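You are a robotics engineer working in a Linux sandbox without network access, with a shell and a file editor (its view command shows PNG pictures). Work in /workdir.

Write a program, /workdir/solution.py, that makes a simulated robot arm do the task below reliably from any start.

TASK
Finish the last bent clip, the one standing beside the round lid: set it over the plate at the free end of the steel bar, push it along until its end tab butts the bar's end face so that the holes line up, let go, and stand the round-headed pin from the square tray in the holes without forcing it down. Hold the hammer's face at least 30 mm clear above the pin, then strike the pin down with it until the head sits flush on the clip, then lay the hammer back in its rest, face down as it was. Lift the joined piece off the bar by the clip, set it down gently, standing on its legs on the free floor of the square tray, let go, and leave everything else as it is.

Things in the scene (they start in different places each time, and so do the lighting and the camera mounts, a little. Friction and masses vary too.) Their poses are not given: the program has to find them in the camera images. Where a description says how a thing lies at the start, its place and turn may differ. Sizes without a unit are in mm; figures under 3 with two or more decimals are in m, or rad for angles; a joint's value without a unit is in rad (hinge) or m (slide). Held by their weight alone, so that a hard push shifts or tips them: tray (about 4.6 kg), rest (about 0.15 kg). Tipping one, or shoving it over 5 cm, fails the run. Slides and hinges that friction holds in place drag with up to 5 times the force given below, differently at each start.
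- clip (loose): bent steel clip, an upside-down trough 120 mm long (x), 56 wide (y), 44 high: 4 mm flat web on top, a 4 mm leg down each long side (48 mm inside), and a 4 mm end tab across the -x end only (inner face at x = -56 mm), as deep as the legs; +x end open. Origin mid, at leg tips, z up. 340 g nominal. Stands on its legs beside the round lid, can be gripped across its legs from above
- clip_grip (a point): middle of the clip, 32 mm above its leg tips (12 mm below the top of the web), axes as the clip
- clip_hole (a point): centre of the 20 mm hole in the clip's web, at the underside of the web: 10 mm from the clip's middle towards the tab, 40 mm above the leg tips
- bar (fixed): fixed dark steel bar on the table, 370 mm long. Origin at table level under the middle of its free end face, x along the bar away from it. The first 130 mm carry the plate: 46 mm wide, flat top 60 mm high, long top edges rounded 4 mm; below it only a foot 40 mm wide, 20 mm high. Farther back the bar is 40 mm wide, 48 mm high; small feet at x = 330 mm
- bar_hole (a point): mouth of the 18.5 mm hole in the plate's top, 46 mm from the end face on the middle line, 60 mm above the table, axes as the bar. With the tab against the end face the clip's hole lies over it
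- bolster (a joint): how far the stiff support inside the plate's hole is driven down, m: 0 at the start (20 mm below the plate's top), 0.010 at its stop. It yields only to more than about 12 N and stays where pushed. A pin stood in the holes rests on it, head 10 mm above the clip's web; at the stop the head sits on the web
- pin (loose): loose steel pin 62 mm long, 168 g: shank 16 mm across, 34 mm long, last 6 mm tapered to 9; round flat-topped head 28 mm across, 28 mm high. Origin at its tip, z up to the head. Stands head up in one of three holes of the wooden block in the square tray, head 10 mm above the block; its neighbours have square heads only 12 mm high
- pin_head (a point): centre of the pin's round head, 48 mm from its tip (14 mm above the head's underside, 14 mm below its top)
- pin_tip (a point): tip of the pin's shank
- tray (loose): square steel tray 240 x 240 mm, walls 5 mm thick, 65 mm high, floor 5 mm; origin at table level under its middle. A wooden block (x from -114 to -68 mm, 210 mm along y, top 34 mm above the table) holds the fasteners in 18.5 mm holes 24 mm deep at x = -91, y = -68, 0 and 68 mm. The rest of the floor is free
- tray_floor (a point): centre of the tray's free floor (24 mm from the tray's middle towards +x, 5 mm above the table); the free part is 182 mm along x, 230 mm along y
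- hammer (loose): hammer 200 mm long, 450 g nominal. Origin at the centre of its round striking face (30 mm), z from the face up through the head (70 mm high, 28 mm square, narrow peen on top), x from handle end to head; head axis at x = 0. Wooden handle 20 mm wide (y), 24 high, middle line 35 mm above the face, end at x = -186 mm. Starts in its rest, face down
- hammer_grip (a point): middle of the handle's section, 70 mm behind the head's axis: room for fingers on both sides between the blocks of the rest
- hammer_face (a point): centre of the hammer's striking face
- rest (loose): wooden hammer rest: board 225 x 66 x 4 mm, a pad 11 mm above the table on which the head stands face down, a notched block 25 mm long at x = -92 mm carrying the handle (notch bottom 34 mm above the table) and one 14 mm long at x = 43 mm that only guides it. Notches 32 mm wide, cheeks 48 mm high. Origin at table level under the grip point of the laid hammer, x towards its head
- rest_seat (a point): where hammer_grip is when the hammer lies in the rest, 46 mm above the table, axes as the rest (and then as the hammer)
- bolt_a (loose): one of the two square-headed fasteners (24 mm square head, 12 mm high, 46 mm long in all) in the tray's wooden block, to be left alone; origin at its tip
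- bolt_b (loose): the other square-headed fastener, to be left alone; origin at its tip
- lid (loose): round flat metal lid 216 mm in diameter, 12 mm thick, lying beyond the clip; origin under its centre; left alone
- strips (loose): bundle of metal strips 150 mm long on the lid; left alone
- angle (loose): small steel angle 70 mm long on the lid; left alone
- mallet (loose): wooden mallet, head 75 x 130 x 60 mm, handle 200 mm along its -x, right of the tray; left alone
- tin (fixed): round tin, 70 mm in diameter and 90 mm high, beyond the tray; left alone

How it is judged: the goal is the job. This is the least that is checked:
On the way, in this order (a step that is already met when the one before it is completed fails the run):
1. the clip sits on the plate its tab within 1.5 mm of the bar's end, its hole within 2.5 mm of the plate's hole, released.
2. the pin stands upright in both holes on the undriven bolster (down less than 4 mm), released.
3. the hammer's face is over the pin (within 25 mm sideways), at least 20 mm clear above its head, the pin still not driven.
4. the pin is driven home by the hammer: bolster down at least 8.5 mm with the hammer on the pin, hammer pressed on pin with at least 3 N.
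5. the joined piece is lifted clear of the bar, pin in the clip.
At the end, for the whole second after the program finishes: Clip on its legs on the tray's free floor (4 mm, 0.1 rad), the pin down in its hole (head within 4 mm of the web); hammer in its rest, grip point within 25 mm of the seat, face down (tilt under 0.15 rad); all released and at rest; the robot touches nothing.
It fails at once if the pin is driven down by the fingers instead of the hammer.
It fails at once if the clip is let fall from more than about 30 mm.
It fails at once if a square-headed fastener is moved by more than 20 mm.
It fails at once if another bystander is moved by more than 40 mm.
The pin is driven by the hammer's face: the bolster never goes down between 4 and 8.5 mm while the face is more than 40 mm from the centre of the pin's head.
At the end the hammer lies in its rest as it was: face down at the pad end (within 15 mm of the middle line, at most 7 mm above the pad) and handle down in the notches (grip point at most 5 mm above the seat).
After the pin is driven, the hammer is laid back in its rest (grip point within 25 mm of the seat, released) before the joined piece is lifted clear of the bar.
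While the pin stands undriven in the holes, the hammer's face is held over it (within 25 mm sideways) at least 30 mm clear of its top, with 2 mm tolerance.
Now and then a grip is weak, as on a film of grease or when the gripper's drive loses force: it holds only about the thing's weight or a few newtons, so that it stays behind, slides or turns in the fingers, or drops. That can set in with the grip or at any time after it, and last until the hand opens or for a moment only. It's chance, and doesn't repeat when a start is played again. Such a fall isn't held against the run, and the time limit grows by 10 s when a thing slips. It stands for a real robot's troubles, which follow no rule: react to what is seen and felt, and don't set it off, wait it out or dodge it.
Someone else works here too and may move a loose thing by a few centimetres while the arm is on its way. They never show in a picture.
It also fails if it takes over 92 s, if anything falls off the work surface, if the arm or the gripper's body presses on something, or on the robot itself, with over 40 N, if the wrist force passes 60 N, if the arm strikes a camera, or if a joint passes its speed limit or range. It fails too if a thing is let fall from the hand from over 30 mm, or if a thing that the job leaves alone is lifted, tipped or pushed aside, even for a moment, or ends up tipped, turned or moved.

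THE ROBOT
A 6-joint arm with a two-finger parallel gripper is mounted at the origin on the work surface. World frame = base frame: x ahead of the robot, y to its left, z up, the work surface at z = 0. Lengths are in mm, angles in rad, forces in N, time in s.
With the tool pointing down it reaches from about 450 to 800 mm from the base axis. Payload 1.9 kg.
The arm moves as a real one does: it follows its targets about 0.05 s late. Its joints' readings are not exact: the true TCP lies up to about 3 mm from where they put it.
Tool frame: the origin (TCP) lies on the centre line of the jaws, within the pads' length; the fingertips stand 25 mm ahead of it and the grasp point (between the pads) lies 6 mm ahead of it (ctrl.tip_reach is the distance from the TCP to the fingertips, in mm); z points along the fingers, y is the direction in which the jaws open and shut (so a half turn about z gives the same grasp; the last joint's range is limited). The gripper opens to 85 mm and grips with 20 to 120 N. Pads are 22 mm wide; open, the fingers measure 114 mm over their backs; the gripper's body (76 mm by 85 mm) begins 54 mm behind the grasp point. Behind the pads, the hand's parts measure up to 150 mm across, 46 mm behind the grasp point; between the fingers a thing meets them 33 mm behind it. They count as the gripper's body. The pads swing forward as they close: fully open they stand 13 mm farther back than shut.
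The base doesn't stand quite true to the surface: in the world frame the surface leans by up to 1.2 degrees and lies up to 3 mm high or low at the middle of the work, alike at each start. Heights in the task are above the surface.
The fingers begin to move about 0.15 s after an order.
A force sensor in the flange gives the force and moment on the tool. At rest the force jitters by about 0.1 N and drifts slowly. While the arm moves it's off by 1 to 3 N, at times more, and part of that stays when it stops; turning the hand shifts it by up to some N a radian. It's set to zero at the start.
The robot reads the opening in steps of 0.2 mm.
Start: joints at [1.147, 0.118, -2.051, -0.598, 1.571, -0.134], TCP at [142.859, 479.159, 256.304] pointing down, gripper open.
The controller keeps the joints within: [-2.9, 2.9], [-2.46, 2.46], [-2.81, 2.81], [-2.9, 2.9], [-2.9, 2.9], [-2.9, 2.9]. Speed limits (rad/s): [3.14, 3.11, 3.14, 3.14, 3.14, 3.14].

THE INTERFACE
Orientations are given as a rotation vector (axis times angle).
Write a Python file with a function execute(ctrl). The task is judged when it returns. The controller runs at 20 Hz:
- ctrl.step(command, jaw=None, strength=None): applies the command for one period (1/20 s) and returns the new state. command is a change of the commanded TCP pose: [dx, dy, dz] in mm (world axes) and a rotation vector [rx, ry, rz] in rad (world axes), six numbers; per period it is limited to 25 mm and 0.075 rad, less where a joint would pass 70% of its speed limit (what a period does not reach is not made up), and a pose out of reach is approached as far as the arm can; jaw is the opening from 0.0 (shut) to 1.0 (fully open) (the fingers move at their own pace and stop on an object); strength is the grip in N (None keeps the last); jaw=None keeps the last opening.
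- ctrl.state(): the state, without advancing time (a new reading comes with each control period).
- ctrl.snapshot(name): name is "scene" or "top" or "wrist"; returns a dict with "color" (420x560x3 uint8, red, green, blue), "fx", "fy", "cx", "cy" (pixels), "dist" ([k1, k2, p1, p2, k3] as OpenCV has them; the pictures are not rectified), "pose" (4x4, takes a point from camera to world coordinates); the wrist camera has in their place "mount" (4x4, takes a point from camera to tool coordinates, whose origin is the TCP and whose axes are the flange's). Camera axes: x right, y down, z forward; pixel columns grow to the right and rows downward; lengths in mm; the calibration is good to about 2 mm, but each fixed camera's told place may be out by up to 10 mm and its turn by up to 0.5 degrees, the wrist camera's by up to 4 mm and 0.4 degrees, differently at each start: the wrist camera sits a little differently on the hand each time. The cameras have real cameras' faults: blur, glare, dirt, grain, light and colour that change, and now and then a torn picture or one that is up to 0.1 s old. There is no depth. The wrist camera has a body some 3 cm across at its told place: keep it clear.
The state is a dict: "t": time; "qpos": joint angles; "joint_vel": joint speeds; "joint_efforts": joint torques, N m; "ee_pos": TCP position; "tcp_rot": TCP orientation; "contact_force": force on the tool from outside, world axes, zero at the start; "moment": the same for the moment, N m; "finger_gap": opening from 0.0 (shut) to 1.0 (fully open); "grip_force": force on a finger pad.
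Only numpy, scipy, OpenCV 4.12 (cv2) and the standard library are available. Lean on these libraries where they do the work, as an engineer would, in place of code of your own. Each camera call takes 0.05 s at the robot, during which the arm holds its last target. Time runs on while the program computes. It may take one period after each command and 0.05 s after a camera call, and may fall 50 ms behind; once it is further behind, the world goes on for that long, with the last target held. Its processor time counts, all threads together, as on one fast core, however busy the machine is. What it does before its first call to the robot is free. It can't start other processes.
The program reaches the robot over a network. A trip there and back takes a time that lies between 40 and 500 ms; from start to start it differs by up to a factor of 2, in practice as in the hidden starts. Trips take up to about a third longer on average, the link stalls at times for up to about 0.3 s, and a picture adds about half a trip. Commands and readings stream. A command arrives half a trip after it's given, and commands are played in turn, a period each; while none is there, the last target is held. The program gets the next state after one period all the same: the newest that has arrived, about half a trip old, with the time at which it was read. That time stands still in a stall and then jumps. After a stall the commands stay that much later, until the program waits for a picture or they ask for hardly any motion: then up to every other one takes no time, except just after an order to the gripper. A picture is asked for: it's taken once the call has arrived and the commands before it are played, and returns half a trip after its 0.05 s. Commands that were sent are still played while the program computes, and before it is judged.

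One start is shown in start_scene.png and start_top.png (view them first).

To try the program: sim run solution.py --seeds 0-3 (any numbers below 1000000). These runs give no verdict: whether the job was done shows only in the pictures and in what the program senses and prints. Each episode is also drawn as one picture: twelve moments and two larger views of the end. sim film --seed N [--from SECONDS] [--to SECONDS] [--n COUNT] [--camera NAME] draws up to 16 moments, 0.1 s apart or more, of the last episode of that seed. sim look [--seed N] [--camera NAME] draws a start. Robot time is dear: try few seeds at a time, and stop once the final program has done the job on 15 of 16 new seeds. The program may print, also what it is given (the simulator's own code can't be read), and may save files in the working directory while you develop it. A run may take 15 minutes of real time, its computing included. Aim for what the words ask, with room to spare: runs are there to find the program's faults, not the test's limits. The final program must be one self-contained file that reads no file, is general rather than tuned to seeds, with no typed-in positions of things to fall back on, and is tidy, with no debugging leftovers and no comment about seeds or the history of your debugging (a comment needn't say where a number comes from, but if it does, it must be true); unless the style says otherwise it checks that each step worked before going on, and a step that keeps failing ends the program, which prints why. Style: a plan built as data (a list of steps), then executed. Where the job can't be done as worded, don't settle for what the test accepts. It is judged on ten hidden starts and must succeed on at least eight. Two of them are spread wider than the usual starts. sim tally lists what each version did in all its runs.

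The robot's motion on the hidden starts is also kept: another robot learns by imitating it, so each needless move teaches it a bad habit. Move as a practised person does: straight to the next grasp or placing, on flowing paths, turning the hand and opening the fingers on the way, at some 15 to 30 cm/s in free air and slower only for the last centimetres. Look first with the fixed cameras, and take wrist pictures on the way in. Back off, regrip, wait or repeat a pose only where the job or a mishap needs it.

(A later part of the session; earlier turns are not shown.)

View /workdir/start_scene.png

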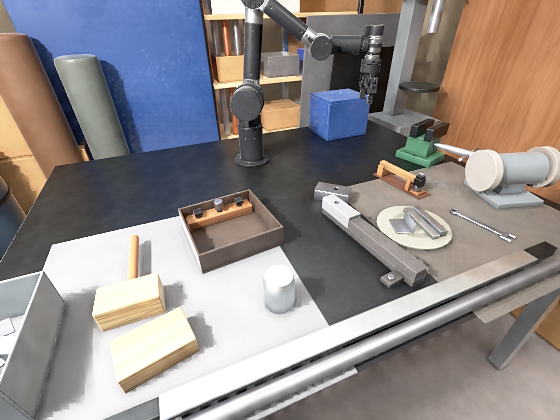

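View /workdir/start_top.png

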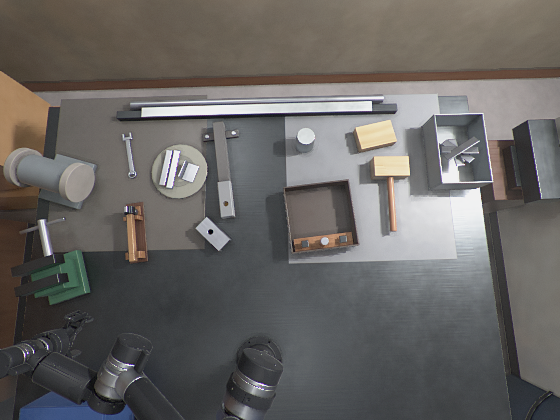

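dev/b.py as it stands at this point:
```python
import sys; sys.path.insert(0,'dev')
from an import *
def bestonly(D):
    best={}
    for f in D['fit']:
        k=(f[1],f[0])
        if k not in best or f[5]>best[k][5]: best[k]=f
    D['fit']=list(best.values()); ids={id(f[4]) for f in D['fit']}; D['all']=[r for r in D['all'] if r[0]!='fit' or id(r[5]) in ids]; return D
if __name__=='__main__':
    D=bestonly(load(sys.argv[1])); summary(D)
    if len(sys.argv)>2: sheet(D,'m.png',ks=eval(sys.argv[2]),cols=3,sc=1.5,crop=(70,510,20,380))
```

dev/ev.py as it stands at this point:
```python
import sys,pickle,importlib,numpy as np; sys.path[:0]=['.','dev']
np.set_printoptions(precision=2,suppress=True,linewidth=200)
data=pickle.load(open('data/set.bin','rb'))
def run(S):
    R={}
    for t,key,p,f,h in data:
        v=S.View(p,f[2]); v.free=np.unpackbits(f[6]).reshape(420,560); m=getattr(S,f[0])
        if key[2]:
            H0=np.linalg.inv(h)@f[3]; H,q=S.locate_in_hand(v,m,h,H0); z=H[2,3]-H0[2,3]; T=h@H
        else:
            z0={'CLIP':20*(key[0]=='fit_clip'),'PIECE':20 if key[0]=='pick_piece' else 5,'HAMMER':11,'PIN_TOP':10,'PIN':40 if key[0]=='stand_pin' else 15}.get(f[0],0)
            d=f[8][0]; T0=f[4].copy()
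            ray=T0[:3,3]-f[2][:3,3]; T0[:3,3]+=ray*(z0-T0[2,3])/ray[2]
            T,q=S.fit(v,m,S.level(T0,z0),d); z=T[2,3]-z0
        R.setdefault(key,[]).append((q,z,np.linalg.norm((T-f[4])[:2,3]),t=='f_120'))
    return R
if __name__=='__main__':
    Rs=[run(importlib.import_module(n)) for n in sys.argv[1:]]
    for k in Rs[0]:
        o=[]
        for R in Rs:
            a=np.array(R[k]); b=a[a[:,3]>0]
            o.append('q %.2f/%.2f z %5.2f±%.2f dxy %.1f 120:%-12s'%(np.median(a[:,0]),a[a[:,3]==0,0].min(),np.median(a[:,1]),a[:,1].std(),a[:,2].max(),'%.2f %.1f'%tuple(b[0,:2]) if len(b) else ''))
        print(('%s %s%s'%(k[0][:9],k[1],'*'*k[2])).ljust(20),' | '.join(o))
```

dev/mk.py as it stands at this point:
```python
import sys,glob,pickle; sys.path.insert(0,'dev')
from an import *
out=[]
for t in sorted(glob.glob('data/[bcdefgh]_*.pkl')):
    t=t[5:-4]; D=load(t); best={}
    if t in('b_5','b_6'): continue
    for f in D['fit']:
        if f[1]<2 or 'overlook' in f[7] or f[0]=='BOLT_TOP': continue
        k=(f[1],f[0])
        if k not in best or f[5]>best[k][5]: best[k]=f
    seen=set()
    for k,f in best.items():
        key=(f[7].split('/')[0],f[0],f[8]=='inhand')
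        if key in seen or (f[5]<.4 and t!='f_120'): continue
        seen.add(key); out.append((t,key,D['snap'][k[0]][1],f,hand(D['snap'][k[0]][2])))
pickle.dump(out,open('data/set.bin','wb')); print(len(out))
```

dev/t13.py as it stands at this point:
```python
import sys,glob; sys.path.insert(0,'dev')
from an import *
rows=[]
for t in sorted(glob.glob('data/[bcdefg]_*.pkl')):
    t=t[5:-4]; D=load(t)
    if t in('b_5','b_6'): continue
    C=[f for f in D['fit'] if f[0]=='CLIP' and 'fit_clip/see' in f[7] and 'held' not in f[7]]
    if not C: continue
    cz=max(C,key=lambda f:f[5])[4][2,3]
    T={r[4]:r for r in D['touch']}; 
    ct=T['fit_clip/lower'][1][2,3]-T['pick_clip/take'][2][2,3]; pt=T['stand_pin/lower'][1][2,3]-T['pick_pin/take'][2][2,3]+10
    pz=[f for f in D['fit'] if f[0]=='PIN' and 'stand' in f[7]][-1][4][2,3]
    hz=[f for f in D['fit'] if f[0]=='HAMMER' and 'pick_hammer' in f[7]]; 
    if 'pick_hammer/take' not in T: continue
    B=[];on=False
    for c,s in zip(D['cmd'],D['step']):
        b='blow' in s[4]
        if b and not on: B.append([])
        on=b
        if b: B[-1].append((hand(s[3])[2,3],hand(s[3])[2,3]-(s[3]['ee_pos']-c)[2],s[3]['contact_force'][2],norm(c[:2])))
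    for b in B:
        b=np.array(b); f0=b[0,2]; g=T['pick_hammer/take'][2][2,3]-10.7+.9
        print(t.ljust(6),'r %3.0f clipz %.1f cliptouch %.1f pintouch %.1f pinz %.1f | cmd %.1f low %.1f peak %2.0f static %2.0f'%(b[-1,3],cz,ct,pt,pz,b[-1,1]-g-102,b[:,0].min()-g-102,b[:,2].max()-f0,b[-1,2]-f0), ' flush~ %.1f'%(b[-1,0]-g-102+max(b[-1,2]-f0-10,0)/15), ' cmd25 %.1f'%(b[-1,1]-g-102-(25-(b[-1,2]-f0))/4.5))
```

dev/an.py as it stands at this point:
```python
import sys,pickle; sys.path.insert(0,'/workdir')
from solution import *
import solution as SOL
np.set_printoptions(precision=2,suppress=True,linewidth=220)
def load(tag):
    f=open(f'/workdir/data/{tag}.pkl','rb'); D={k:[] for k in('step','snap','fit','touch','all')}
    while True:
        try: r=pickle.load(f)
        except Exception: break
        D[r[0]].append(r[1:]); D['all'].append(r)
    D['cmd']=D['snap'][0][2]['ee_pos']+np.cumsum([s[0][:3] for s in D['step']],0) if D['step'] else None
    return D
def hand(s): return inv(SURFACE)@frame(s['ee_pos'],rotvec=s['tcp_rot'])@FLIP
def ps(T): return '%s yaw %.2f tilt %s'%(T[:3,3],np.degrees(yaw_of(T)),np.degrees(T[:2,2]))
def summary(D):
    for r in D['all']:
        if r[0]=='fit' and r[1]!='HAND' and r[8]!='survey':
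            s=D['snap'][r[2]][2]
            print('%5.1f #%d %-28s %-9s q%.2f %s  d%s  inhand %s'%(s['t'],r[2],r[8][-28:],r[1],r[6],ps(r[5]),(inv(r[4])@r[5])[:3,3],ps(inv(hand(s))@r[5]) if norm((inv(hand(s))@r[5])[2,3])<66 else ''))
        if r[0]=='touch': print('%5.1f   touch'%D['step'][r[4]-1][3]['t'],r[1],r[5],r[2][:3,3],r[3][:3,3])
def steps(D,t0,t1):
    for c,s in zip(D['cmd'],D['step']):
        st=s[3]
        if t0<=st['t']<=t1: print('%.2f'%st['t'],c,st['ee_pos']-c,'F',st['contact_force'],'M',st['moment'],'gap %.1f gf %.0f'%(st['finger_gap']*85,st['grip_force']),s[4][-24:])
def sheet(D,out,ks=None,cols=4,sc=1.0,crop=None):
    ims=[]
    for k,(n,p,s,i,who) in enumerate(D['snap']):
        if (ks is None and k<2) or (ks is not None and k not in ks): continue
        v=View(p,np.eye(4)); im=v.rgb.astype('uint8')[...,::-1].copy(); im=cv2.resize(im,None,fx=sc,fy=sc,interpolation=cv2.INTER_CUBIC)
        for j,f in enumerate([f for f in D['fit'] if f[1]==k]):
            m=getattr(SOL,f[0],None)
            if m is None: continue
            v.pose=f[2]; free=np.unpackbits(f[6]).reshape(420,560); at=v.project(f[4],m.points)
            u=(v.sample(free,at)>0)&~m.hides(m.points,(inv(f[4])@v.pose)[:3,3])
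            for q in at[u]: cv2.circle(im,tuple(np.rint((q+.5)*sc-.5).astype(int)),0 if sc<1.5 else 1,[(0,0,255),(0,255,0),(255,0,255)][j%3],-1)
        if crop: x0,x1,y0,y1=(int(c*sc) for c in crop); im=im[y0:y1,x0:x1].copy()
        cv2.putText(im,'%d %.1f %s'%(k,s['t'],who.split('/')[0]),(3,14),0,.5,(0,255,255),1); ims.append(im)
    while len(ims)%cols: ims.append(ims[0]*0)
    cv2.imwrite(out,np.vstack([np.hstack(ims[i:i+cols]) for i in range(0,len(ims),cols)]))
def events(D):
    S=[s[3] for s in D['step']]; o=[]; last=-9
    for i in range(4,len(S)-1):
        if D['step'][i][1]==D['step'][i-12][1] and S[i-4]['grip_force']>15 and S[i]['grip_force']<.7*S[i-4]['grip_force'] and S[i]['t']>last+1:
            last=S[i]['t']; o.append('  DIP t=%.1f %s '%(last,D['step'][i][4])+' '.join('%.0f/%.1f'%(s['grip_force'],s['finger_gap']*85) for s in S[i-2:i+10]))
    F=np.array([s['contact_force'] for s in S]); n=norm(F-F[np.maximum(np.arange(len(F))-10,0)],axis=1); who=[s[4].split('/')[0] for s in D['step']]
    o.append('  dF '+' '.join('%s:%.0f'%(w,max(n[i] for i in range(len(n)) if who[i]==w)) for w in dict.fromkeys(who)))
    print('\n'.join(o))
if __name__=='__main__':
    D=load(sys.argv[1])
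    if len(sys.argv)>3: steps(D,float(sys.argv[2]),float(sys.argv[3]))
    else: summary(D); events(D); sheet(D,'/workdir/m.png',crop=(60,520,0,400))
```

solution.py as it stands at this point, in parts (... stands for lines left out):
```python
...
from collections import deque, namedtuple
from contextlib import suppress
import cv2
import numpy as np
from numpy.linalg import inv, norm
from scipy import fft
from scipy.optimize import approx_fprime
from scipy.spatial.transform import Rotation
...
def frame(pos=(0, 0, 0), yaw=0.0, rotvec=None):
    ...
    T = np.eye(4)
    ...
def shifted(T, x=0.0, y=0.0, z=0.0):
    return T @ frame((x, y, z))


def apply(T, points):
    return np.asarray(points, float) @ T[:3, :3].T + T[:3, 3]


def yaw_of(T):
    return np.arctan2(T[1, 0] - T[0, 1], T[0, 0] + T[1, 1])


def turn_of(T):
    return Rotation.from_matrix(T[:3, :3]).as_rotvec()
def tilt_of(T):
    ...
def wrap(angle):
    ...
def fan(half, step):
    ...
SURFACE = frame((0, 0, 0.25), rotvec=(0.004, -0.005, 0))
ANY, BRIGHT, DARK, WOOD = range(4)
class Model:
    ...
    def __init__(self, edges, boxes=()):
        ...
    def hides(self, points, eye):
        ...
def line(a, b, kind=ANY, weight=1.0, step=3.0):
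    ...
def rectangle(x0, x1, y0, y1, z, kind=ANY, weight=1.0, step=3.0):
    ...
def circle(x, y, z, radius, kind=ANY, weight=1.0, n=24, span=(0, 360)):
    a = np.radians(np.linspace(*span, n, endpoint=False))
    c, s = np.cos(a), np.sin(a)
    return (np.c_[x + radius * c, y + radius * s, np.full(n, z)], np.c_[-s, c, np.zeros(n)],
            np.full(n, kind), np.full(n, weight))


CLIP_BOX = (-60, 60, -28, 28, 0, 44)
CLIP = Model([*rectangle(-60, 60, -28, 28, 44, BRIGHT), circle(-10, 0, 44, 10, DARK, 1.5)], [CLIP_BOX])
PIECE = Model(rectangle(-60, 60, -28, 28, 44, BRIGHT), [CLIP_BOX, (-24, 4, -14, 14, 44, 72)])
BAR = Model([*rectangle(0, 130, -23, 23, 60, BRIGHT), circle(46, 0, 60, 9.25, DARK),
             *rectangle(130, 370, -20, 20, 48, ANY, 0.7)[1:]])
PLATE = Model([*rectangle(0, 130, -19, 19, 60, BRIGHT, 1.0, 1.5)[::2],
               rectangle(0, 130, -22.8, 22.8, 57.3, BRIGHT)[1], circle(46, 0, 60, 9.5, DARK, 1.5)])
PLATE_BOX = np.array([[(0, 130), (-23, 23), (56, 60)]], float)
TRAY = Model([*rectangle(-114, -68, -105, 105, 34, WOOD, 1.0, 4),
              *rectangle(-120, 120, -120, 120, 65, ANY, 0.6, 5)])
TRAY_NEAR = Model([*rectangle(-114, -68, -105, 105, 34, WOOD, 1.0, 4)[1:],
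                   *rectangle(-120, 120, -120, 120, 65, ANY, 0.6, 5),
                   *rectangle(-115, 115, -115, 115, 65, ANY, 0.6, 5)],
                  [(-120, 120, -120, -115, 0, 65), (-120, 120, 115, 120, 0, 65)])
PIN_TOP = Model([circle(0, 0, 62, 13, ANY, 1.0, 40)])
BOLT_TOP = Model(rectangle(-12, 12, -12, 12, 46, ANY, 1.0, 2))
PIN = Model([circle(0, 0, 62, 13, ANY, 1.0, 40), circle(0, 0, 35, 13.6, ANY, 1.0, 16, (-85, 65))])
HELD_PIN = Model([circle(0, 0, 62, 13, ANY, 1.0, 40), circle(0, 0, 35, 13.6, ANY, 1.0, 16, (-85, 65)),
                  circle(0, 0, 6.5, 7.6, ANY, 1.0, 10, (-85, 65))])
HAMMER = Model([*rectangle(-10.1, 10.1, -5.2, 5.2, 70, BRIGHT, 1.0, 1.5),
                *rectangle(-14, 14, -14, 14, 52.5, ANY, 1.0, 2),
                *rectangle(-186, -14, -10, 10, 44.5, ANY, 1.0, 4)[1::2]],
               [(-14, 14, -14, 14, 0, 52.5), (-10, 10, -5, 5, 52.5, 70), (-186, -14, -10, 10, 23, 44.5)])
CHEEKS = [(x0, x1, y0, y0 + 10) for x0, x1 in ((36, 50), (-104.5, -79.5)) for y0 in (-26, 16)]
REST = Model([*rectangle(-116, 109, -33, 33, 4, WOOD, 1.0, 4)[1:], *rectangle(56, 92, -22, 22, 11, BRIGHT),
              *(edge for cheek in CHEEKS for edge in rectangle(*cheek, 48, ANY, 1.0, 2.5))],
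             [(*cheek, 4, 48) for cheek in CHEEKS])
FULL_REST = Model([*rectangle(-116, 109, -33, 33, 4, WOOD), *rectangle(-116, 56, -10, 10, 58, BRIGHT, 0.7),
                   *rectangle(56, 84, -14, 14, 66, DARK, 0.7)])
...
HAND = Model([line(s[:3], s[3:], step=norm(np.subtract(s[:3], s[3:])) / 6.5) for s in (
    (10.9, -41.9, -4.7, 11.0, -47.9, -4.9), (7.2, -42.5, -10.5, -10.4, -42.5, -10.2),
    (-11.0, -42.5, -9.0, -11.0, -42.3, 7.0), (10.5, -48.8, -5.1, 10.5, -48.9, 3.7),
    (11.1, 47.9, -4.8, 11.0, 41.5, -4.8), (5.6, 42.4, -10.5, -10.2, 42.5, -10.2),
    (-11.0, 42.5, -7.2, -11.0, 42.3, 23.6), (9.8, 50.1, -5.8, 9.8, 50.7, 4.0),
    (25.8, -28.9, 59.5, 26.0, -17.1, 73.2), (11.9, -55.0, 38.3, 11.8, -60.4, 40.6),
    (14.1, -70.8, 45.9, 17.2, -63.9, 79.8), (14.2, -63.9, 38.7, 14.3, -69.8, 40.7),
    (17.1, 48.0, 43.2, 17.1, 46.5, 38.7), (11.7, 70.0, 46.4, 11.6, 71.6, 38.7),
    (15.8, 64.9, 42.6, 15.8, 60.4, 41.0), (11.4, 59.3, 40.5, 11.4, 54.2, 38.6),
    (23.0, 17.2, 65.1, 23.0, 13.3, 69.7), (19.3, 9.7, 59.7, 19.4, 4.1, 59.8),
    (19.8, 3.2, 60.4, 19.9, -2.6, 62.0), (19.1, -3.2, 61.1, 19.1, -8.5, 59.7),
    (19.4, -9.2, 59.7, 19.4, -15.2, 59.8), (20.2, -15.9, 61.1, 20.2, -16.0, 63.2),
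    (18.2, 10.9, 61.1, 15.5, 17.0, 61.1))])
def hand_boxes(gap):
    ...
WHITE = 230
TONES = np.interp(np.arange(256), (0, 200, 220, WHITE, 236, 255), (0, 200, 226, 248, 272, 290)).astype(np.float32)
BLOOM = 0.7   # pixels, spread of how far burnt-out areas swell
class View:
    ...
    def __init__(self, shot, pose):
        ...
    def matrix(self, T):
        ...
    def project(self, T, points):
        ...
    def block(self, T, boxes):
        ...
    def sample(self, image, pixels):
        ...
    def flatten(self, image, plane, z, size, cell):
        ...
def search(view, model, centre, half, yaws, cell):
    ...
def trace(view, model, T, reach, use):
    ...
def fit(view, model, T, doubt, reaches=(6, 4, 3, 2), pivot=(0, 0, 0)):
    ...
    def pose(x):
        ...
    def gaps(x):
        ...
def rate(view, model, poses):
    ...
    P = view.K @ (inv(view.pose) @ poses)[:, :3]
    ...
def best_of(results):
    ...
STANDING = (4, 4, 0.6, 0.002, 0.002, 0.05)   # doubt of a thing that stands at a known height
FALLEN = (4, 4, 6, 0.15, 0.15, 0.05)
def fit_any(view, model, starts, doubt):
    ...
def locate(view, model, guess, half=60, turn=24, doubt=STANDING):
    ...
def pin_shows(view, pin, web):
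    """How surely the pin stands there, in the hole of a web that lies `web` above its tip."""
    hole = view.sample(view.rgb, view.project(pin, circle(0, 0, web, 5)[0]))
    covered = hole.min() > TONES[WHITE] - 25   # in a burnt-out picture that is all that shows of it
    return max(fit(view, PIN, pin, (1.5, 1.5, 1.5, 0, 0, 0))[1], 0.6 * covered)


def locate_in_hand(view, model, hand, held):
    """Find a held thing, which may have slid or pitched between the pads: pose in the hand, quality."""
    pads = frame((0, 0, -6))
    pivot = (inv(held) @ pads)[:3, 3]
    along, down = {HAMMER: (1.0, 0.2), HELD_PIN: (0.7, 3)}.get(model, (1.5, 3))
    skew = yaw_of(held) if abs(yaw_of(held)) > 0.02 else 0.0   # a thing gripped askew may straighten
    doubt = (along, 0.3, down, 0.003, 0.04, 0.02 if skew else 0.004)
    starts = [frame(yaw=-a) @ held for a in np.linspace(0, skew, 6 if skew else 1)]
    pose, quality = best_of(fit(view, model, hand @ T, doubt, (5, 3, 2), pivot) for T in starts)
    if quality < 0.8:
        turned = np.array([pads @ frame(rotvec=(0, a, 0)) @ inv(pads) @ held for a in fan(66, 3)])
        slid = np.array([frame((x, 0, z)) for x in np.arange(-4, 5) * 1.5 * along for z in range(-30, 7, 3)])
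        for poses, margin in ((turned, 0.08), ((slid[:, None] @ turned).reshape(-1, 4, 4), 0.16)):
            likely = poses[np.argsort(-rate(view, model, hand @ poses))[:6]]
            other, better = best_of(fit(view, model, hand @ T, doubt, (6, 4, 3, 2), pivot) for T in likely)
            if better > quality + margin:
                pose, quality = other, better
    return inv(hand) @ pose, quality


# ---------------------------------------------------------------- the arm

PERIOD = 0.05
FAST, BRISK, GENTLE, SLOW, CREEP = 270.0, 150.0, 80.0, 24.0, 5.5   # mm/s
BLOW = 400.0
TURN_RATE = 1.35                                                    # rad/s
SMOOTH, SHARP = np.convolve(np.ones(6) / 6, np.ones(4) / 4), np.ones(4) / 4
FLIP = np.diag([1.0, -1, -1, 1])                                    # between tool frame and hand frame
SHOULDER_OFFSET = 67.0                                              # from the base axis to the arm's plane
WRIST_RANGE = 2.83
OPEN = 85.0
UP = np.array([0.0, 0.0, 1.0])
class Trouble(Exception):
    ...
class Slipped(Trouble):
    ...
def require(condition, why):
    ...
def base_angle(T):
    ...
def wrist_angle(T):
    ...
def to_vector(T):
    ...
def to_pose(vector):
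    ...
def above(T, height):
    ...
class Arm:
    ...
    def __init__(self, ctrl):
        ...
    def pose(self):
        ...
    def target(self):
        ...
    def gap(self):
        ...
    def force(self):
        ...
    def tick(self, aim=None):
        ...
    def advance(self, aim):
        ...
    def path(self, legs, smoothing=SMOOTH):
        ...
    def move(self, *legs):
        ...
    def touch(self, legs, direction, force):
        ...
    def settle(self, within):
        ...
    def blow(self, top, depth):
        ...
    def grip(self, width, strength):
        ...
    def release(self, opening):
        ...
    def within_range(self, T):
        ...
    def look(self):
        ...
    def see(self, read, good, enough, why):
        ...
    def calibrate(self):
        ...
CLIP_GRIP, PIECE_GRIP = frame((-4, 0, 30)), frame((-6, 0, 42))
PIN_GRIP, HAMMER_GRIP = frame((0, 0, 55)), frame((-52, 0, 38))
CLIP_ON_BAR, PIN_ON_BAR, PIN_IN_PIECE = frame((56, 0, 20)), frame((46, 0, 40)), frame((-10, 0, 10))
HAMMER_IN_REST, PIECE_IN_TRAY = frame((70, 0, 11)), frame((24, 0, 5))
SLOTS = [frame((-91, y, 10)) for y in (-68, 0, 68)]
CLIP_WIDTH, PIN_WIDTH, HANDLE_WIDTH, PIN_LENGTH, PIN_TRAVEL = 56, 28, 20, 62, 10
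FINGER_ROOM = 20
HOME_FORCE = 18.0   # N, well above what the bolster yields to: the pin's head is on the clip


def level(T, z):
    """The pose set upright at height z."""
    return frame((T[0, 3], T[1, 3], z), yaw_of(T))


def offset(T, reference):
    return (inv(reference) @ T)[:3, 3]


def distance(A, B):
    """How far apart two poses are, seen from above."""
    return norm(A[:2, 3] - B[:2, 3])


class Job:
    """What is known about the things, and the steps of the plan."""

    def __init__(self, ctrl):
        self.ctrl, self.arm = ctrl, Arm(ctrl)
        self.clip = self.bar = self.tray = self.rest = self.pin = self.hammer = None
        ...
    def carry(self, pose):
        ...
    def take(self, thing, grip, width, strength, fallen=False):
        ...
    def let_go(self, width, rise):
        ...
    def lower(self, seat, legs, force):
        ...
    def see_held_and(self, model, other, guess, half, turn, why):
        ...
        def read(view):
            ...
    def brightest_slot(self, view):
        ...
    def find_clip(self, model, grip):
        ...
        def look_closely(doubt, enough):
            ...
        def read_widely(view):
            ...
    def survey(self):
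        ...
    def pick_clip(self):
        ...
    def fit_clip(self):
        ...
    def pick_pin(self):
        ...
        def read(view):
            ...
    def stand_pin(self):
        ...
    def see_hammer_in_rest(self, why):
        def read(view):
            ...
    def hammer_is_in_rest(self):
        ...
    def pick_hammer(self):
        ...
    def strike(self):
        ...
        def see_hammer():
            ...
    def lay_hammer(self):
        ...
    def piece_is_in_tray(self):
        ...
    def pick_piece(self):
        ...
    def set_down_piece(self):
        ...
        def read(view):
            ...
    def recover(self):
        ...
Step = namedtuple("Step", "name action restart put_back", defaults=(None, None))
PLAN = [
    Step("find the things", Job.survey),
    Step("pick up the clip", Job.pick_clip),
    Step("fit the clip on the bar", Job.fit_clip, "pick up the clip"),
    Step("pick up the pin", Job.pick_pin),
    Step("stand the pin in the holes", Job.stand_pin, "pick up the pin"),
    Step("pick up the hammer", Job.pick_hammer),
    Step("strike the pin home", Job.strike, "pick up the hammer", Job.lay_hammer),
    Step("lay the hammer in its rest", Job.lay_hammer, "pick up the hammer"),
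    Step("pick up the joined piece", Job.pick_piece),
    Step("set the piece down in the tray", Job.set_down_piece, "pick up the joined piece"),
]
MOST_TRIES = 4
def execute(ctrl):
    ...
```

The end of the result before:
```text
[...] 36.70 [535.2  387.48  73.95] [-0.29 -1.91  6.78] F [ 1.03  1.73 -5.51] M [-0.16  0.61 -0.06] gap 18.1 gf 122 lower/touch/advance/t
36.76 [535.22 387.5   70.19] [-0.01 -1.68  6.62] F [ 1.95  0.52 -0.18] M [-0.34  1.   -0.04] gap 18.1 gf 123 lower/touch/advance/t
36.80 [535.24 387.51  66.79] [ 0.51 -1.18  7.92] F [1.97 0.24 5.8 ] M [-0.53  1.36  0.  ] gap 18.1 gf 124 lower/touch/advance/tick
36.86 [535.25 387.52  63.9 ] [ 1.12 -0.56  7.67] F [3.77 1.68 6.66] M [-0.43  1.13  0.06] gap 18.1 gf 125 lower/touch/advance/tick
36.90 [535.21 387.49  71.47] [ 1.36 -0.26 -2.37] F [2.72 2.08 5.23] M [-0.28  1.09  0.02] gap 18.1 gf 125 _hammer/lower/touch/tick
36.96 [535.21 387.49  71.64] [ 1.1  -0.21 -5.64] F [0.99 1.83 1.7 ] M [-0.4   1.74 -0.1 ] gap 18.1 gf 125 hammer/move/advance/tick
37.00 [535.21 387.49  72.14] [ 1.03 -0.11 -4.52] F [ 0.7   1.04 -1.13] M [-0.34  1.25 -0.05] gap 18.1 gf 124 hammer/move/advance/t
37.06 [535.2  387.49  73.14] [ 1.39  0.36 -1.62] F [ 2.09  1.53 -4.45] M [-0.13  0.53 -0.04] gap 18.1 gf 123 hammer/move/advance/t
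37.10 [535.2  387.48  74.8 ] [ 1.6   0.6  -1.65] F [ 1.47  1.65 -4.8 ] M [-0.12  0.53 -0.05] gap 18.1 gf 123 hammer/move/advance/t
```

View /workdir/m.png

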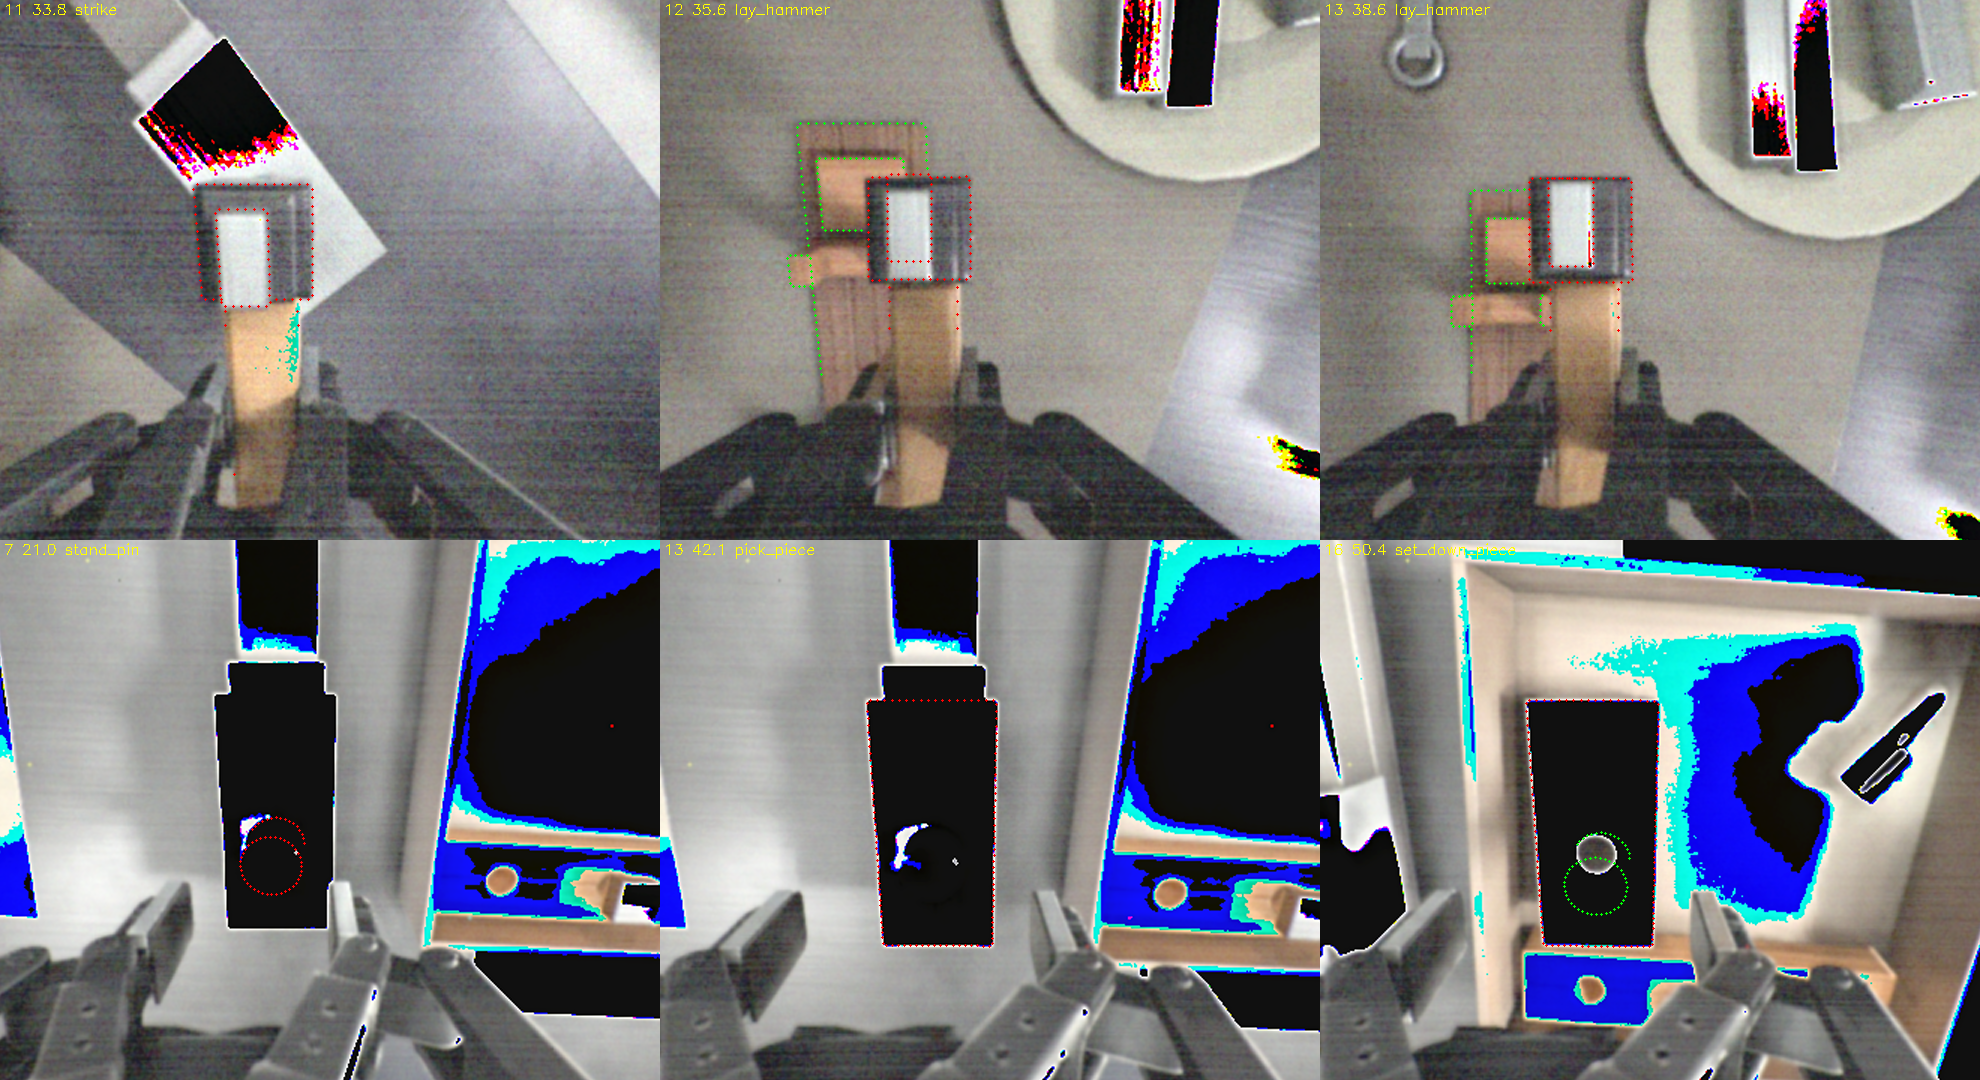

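```bash
cd /workdir && sed -i "s/im=v.rgb.astype('uint8')/im=(v.rgb*.93).clip(0,255).astype('uint8')/" dev/an.py && python3 - <<'EOF'
s=open('solution.py').read()
def rep(a,b):
    global s
    assert s.count(a)==1,(s.count(a),a)
    s=s.replace(a,b)
rep('''HAMMER = Model([*rectangle(-10.1, 10.1, -5.2, 5.2, 70, BRIGHT, 1.0, 1.5),
''','''HAMMER = Model([*rectangle(-10.1, 10.1, -5.2, 5.2, 70, BRIGHT, 1.0, 1.5)[1::2],
                *rectangle(-10.1, 10.1, -5.2, 5.2, 70, BRIGHT, 2.5, 1.0)[::2],   # its pitch shows best in these
''')
rep("{HAMMER: (1.0, 0.2),","{HAMMER: (0.2, 0.2),")
rep("np.arange(-4, 5) * 1.5 * along","np.arange(-4, 5) * 1.5 * max(along, 1)")
rep('''    hole = view.sample(view.rgb, view.project(pin, circle(0, 0, web, 5)[0]))
    covered = hole.min() > TONES[WHITE] - 25   # in a burnt-out picture that is all that shows of it
    return max(fit(view, PIN, pin, (1.5, 1.5, 1.5, 0, 0, 0))[1], 0.6 * covered)
''','''    hole = shifted(pin, z=web)
    if fit(view, HOLE, hole, (1.5, 1.5, 0.5, 0, 0, 0))[1] > 0.75:
        return 0.0
    covered = view.sample(view.rgb, view.project(hole, HOLE.points / 2)).min() > TONES[WHITE] - 25
    return max(fit(view, PIN, pin, (1.5, 1.5, 1.5, 0, 0, 0))[1], 0.6 * covered)   # white on white, only that shows
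''')
rep("BOLT_TOP = Model(","HOLE = Model([circle(0, 0, 0, 10, DARK)])\nBOLT_TOP = Model(")
open('solution.py','w').write(s)
EOF
cat > dev/t16.py <<'EOF'
import sys,glob; sys.path.insert(0,'dev')
from an import *
from b import bestonly
hq=[]
for t in sorted(glob.glob('data/[bcdefgh]_*.pkl')):
    t=t[5:-4]; D=bestonly(load(t)); g=None; o=[]; first={}
    if t in('b_5','b_6'): continue
    for f in D['fit']:
        n,p,s,_,_=D['snap'][f[1]]; h=hand(s)
        if f[0] not in('HAMMER','PIN','CLIP'): continue
        v=View(p,f[2]); v.block(h,hand_boxes(s['finger_gap']*85))
        if f[0]=='HAMMER' and f[8]=='inhand':
            if g is None: g=inv(h)@f[3]
            g,q=locate_in_hand(v,HAMMER,h,g); o.append('q%.2f p%4.1f o%s'%(q,np.degrees(g[0,2]),inv(g)[[0,2],3].round()))
        if f[0]=='HAMMER' and f[8]!='inhand': g=None; o.append('[%.2f]'%fit(v,HAMMER,f[4],STANDING)[1])
        if f[0]=='PIN' and f[7][:5] not in first:
            first[f[7][:5]]=1; web=24 if 'stand' in f[7] else 34
            hq.append(('pin',t,round(fit(v,HOLE,shifted(f[3],z=web),(1.5,1.5,.5,0,0,0))[1],2),round(pin_shows(v,f[3],web),2)))
        if f[0]=='CLIP' and f[7]=='fit_clip/see': hq.append(('open',t,round(fit(v,HOLE,shifted(f[4],-10,0,44),(1.5,1.5,.5,0,0,0))[1],2)))
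    print(t.ljust(6),' '.join(o))
print(sorted([h for h in hq if h[0]=='pin'],key=lambda h:-h[2])[:6]); print(sorted([h for h in hq if h[0]=='pin'],key=lambda h:h[3])[:5]); print(sorted([h for h in hq if h[0]=='open'],key=lambda h:h[2])[:8])
EOF
python3 dev/t16.py
```

```text
b_10   [0.92] q0.82 p 1.1 o[-52.  38.] q0.79 p 1.1 o[-52.  39.] q0.83 p 1.1 o[-52.  39.] [0.91] [0.85] q0.70 p 1.1 o[-52.  39.] q0.71 p 1.1 o[-52.  39.] q0.87 p 1.0 o[-52.  39.] [0.92]
b_11   [0.85] q0.73 p 0.5 o[-52.  39.] q0.68 p 0.7 o[-52.  39.] q0.94 p-2.6 o[-53.  42.] [0.88]
b_4    [0.94] q0.90 p 0.3 o[-52.  42.] q0.83 p 0.2 o[-52.  42.] q0.76 p 0.3 o[-52.  42.] [0.91]
b_9    [0.91] q0.82 p 0.6 o[-52.  39.] q0.89 p 0.7 o[-52.  39.] q0.90 p 3.7 o[-49.  39.] [0.90]
c_100  [0.80] q0.88 p 0.5 o[-52.  39.] q0.86 p 0.4 o[-52.  39.] q0.77 p 0.7 o[-52.  39.] [0.73]
c_101  [0.93] q0.87 p 0.4 o[-52.  39.] q0.82 p 0.4 o[-52.  39.] q0.85 p 0.4 o[-52.  39.] q0.92 p 1.0 o[-51.  42.] [0.91]
c_102  [0.86] q0.58 p 5.2 o[-52.  39.] q0.91 p 2.7 o[-53.  45.] [0.93] [0.93] q0.53 p 1.1 o[-52.  39.] q0.59 p 1.1 o[-52.  39.] q0.66 p 1.0 o[-52.  39.] [0.75]
c_103  [0.80] [0.90] q0.74 p 0.7 o[-52.  39.] q0.73 p 0.7 o[-52.  39.] q0.93 p 4.0 o[-49.  39.] [0.80]
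d_106  [0.83] q0.74 p 1.0 o[-52.  39.] q0.72 p 1.0 o[-52.  39.] q0.86 p-4.9 o[-54.  45.] [0.87]
d_107  [0.84] q0.78 p 0.5 o[-52.  39.] q0.80 p 0.4 o[-52.  39.] q0.69 p 0.7 o[-52.  39.] [0.91]
d_108  [0.77] q0.70 p 0.8 o[-52.  39.] q0.69 p 0.7 o[-52.  39.] q0.75 p 0.7 o[-52.  39.] [0.74]
d_109  [0.88] q0.71 p 0.6 o[-52.  39.] q0.76 p 0.6 o[-52.  39.] q0.91 p 3.9 o[-49.  39.] [0.85]
e_110  [0.81] q0.80 p-0.1 o[-52.  39.] q0.80 p-0.1 o[-51.  39.] q0.93 p-2.8 o[-52.  42.] [0.83]
e_111  [0.84] q0.71 p 0.6 o[-52.  39.] q0.72 p 0.5 o[-52.  39.] q0.91 p 0.9 o[-52.  39.] [0.90]
e_112  [0.84] q0.88 p 0.9 o[-52.  38.] q0.87 p 1.0 o[-52.  38.] q0.82 p 1.2 o[-52.  38.] [0.92]
e_113  [0.91] q0.82 p 0.7 o[-52.  39.] q0.86 p 0.8 o[-52.  39.] q0.79 p 1.3 o[-52.  39.] [0.90]
f_104  [0.91] q0.70 p 0.5 o[-52.  39.] q0.69 p 0.4 o[-52.  39.] q0.70 p 0.4 o[-52.  39.] q0.94 p 0.9 o[-50.  42.] [0.78]
f_105  [0.83] q0.90 p 0.5 o[-52.  39.] q0.89 p 0.6 o[-52.  39.] q0.71 p 0.8 o[-52.  39.] [0.92]
f_118  [0.84] [0.36] [0.34] [0.33] [0.43] [0.44] [0.49] [0.31] [0.33] [0.44] [0.47] [0.30] [0.31] [0.35] [0.42] [0.38] [0.34] [0.33] [0.33] [0.41] [0.40]
f_119  [0.87] q0.81 p 0.6 o[-52.  39.] q0.78 p 0.6 o[-52.  39.] q0.89 p 3.7 o[-49.  39.] [0.90]
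f_120  
g_114  [0.79] [0.88] q0.84 p 1.0 o[-52.  39.] q0.85 p 1.1 o[-52.  39.] q0.84 p 1.2 o[-52.  39.] q0.92 p 3.9 o[-49.  39.] [0.87]
g_115  [0.90] q0.79 p 0.8 o[-51.  39.] q0.71 p 0.8 o[-51.  39.] q0.85 p 1.4 o[-50.  42.] [0.92]
g_116  [0.88] q0.74 p 1.0 o[-52.  39.] q0.73 p 1.0 o[-52.  39.] q0.73 p 1.0 o[-52.  39.] q0.73 p 1.2 o[-52.  39.] [0.96]
g_117  [0.87] q0.85 p 0.9 o[-52.  39.] q0.85 p 0.9 o[-52.  39.] q0.71 p 1.1 o[-52.  39.] [0.93]
h_120  [0.81] q0.84 p12.4 o[-53.  39.] q0.82 p12.6 o[-53.  39.] q0.81 p12.5 o[-52.  39.] [0.96]
h_209  [0.78] q0.89 p-0.1 o[-52.  39.] q0.76 p-0.1 o[-52.  39.] q0.80 p-0.3 o[-52.  39.] [0.89]
h_211  [0.82] q0.80 p 1.9 o[-52.  39.] q0.80 p 1.8 o[-52.  39.] q0.87 p-3.9 o[-54.  45.] [0.95]
h_214  [0.80] q0.80 p 1.8 o[-52.  39.] q0.81 p 1.7 o[-52.  39.] q0.63 p 1.2 o[-52.  39.] [0.93]
h_224  [0.89] q0.83 p 1.0 o[-52.  39.] q0.79 p 1.0 o[-52.  39.] q0.87 p 6.3 o[-53.  45.] q0.96 p11.2 o[-53.  45.] [0.85]
[('pin', 'h_120', 0.98, 0.0), ('pin', 'h_211', 0.5, 0.8), ('pin', 'h_224', 0.5, 0.85), ('pin', 'd_106', 0.46, 0.85), ('pin', 'e_111', 0.43, 0.83), ('pin', 'b_4', 0.36, 0.82)]
[('pin', 'h_120', 0.98, 0.0), ('pin', 'c_102', 0.12, 0.59), ('pin', 'f_120', 0.09, np.float64(0.6)), ('pin', 'g_117', 0.08, 0.6), ('pin', 'h_120', 0.19, np.float64(0.6))]
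[('open', 'e_112', 0.78), ('open', 'd_109', 0.79), ('open', 'e_113', 0.79), ('open', 'g_117', 0.79), ('open', 'f_120', 0.8), ('open', 'f_120', 0.8), ('open', 'f_120', 0.82), ('open', 'c_102', 0.83)]
```

```bash
cd /workdir && python3 - <<'EOF'
s=open('solution.py').read()
def rep(a,b):
    global s
    assert s.count(a)==1,(s.count(a),a)
    s=s.replace(a,b)
def between(a,b,new):
    global s
    i=s.index(a); j=s.index(b,i); s=s[:i]+new+s[j:]
between("def locate_in_hand","# ---------------------------------------------------------------- the arm",'''# For a held thing: its spread along the hand's x and z, and the quality below which it is suspected
# to have slid. The hammer's weight lies far from the pads, so it pitches long before it slides.
PLAY = {CLIP: (1.5, 3, 0.8), PIECE: (1.5, 3, 0.8), HELD_PIN: (0.7, 3, 0.8), HAMMER: (0.2, 0.2, 0.5)}


def locate_in_hand(view, model, hand, held):
    """Find a held thing, which may have pitched or slid between the pads: pose in the hand, quality."""
    along, down, suspect = PLAY[model]
    pads = frame((0, 0, -6))
    skew = yaw_of(held) if abs(yaw_of(held)) > 0.02 else 0.0   # a thing gripped askew may straighten
    doubt = (along, 0.3, down, 0.003, 0.04, 0.02 if skew else 0.004)

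    def best_fit(starts):
        return best_of(fit(view, model, hand @ T, doubt, (5, 3, 2), offset(pads, T)) for T in starts)

    pose, quality = best_fit(frame(yaw=-a) @ held for a in np.linspace(0, skew, 6 if skew else 1))
    pitched = np.array([pads @ frame(rotvec=(0, a, 0)) @ inv(pads) @ held for a in fan(66, 3)])
    slides = np.array([frame((x, 0, z)) for x in range(-8, 9, 2) for z in range(-30, 7, 3)])
    for poses, below, margin in ((pitched, 0.8, 0.08), ((slides[:, None] @ pitched).reshape(-1, 4, 4), suspect, 0.16)):
        if quality < below:
            other, better = best_fit(poses[np.argsort(-rate(view, model, hand @ poses))[:6]])
            if better > quality + margin:
                pose, quality = other, better
    return inv(hand) @ pose, quality


''')
between("def offset(","def distance","")
between("def distance","class Job","")
rep('''def yaw_of(T):''','''def offset(T, reference):
    return (inv(reference) @ T)[:3, 3]


def distance(A, B):
    """How far apart two poses are, seen from above."""
    return norm(A[:2, 3] - B[:2, 3])


def yaw_of(T):''')
rep("0, 0, 0))[1] > 0.75:","0, 0, 0))[1] > 0.65:")
open('solution.py','w').write(s)
EOF
python3 dev/t16.py | cut -c1-170 | grep -v f_118; python3 dev/mk.py;  python3 dev/ev.py solution | grep '\*'
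```

```text
b_10   [0.92] q0.82 p 1.1 o[-52.  38.] q0.79 p 1.1 o[-52.  39.] q0.83 p 1.1 o[-52.  39.] [0.91] [0.85] q0.70 p 1.1 o[-52.  39.] q0.71 p 1.1 o[-52.  39.] q0.87 p 1.0 o[-52
b_11   [0.85] q0.73 p 0.5 o[-52.  39.] q0.68 p 0.7 o[-52.  39.] q0.76 p 0.2 o[-52.  39.] [0.88]
b_4    [0.94] q0.73 p 1.5 o[-52.  39.] q0.68 p 1.6 o[-52.  39.] q0.64 p 1.6 o[-52.  39.] [0.91]
b_9    [0.91] q0.82 p 0.6 o[-52.  39.] q0.89 p 0.7 o[-52.  39.] q0.66 p 0.5 o[-52.  39.] [0.90]
c_100  [0.80] q0.88 p 0.5 o[-52.  39.] q0.86 p 0.4 o[-52.  39.] q0.77 p 0.7 o[-52.  39.] [0.73]
c_101  [0.93] q0.87 p 0.4 o[-52.  39.] q0.82 p 0.4 o[-52.  39.] q0.85 p 0.4 o[-52.  39.] q0.67 p 0.5 o[-52.  39.] [0.91]
c_102  [0.86] q0.58 p 5.2 o[-52.  39.] q0.74 p 5.0 o[-52.  39.] [0.93] [0.93] q0.53 p 1.1 o[-52.  39.] q0.59 p 1.1 o[-52.  39.] q0.66 p 1.0 o[-52.  39.] [0.75]
c_103  [0.80] [0.90] q0.74 p 0.7 o[-52.  39.] q0.73 p 0.7 o[-52.  39.] q0.66 p 1.0 o[-52.  39.] [0.80]
d_106  [0.83] q0.74 p 1.0 o[-52.  39.] q0.72 p 1.0 o[-52.  39.] q0.67 p 0.9 o[-52.  39.] [0.87]
d_107  [0.84] q0.78 p 0.5 o[-52.  39.] q0.80 p 0.4 o[-52.  39.] q0.69 p 0.7 o[-52.  39.] [0.91]
d_108  [0.77] q0.70 p 0.8 o[-52.  39.] q0.69 p 0.7 o[-52.  39.] q0.75 p 0.7 o[-52.  39.] [0.74]
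d_109  [0.88] q0.71 p 0.6 o[-52.  39.] q0.76 p 0.6 o[-52.  39.] q0.66 p 0.6 o[-52.  39.] [0.85]
e_110  [0.81] q0.83 p-0.2 o[-52.  39.] q0.82 p-0.1 o[-51.  39.] q0.72 p 0.1 o[-52.  39.] [0.83]
e_111  [0.84] q0.71 p 0.6 o[-52.  39.] q0.72 p 0.5 o[-52.  39.] q0.91 p 0.9 o[-52.  39.] [0.90]
e_112  [0.84] q0.88 p 0.9 o[-52.  38.] q0.87 p 1.0 o[-52.  38.] q0.82 p 1.2 o[-52.  38.] [0.92]
e_113  [0.91] q0.82 p 0.7 o[-52.  39.] q0.86 p 0.8 o[-52.  39.] q0.79 p 1.3 o[-52.  39.] [0.90]
f_104  [0.91] q0.70 p 0.5 o[-52.  39.] q0.69 p 0.4 o[-52.  39.] q0.70 p 0.4 o[-52.  39.] q0.76 p 0.5 o[-52.  39.] [0.78]
f_105  [0.83] q0.90 p 0.5 o[-52.  39.] q0.89 p 0.6 o[-52.  39.] q0.71 p 0.8 o[-52.  39.] [0.92]
f_119  [0.87] q0.81 p 0.6 o[-52.  39.] q0.78 p 0.6 o[-52.  39.] q0.63 p 0.7 o[-52.  39.] [0.90]
f_120  
g_114  [0.79] [0.88] q0.84 p 1.0 o[-52.  39.] q0.85 p 1.1 o[-52.  39.] q0.84 p 1.2 o[-52.  39.] q0.64 p 0.7 o[-52.  39.] [0.87]
g_115  [0.90] q0.79 p 0.8 o[-51.  39.] q0.71 p 0.8 o[-51.  39.] q0.68 p 1.0 o[-51.  39.] [0.92]
g_116  [0.88] q0.74 p 1.0 o[-52.  39.] q0.73 p 1.0 o[-52.  39.] q0.73 p 1.0 o[-52.  39.] q0.73 p 1.2 o[-52.  39.] [0.96]
g_117  [0.87] q0.85 p 0.9 o[-52.  39.] q0.85 p 0.9 o[-52.  39.] q0.71 p 1.1 o[-52.  39.] [0.93]
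h_120  [0.81] q0.84 p12.4 o[-53.  39.] q0.81 p12.6 o[-53.  39.] q0.81 p12.5 o[-52.  39.] [0.96]
h_209  [0.78] q0.89 p-0.1 o[-52.  39.] q0.76 p-0.1 o[-52.  39.] q0.80 p-0.3 o[-52.  39.] [0.89]
h_211  [0.82] q0.80 p 1.9 o[-52.  39.] q0.80 p 1.8 o[-52.  39.] q0.67 p 1.7 o[-52.  39.] [0.95]
h_214  [0.80] q0.80 p 1.8 o[-52.  39.] q0.81 p 1.7 o[-52.  39.] q0.63 p 1.2 o[-52.  39.] [0.93]
h_224  [0.89] q0.83 p 1.0 o[-52.  39.] q0.79 p 1.0 o[-52.  39.] q0.66 p14.5 o[-53.  38.] q0.61 p15.2 o[-53.  38.] [0.85]
[('pin', 'h_120', 0.98, 0.0), ('pin', 'h_211', 0.5, 0.8), ('pin', 'h_224', 0.5, 0.85), ('pin', 'd_106', 0.46, 0.85), ('pin', 'e_111', 0.43, 0.83), ('pin', 'b_4', 0.36, 0.
[('pin', 'h_120', 0.98, 0.0), ('pin', 'c_102', 0.12, 0.59), ('pin', 'f_120', 0.09, np.float64(0.6)), ('pin', 'g_117', 0.08, 0.6), ('pin', 'h_120', 0.19, np.float64(0.6))]
[('open', 'e_112', 0.78), ('open', 'd_109', 0.79), ('open', 'e_113', 0.79), ('open', 'g_117', 0.79), ('open', 'f_120', 0.8), ('open', 'f_120', 0.8), ('open', 'f_120', 0.8
535
fit_clip CLIP*       q 0.92/0.73 z -0.85±1.00 dxy 0.3 120:0.87 -5.2   
stand_pin HELD_PIN*  q 0.78/0.56 z -0.74±0.59 dxy 0.3 120:0.81 -0.9   
strike HAMMER*       q 0.81/0.58 z -0.69±1.96 dxy 2.7 120:            
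lay_hamme HAMMER*    q 0.75/0.62 z -0.00±2.07 dxy 4.3 120:            
set_down_ PIECE*     q 0.96/0.85 z -0.80±1.24 dxy 0.4 120:
```

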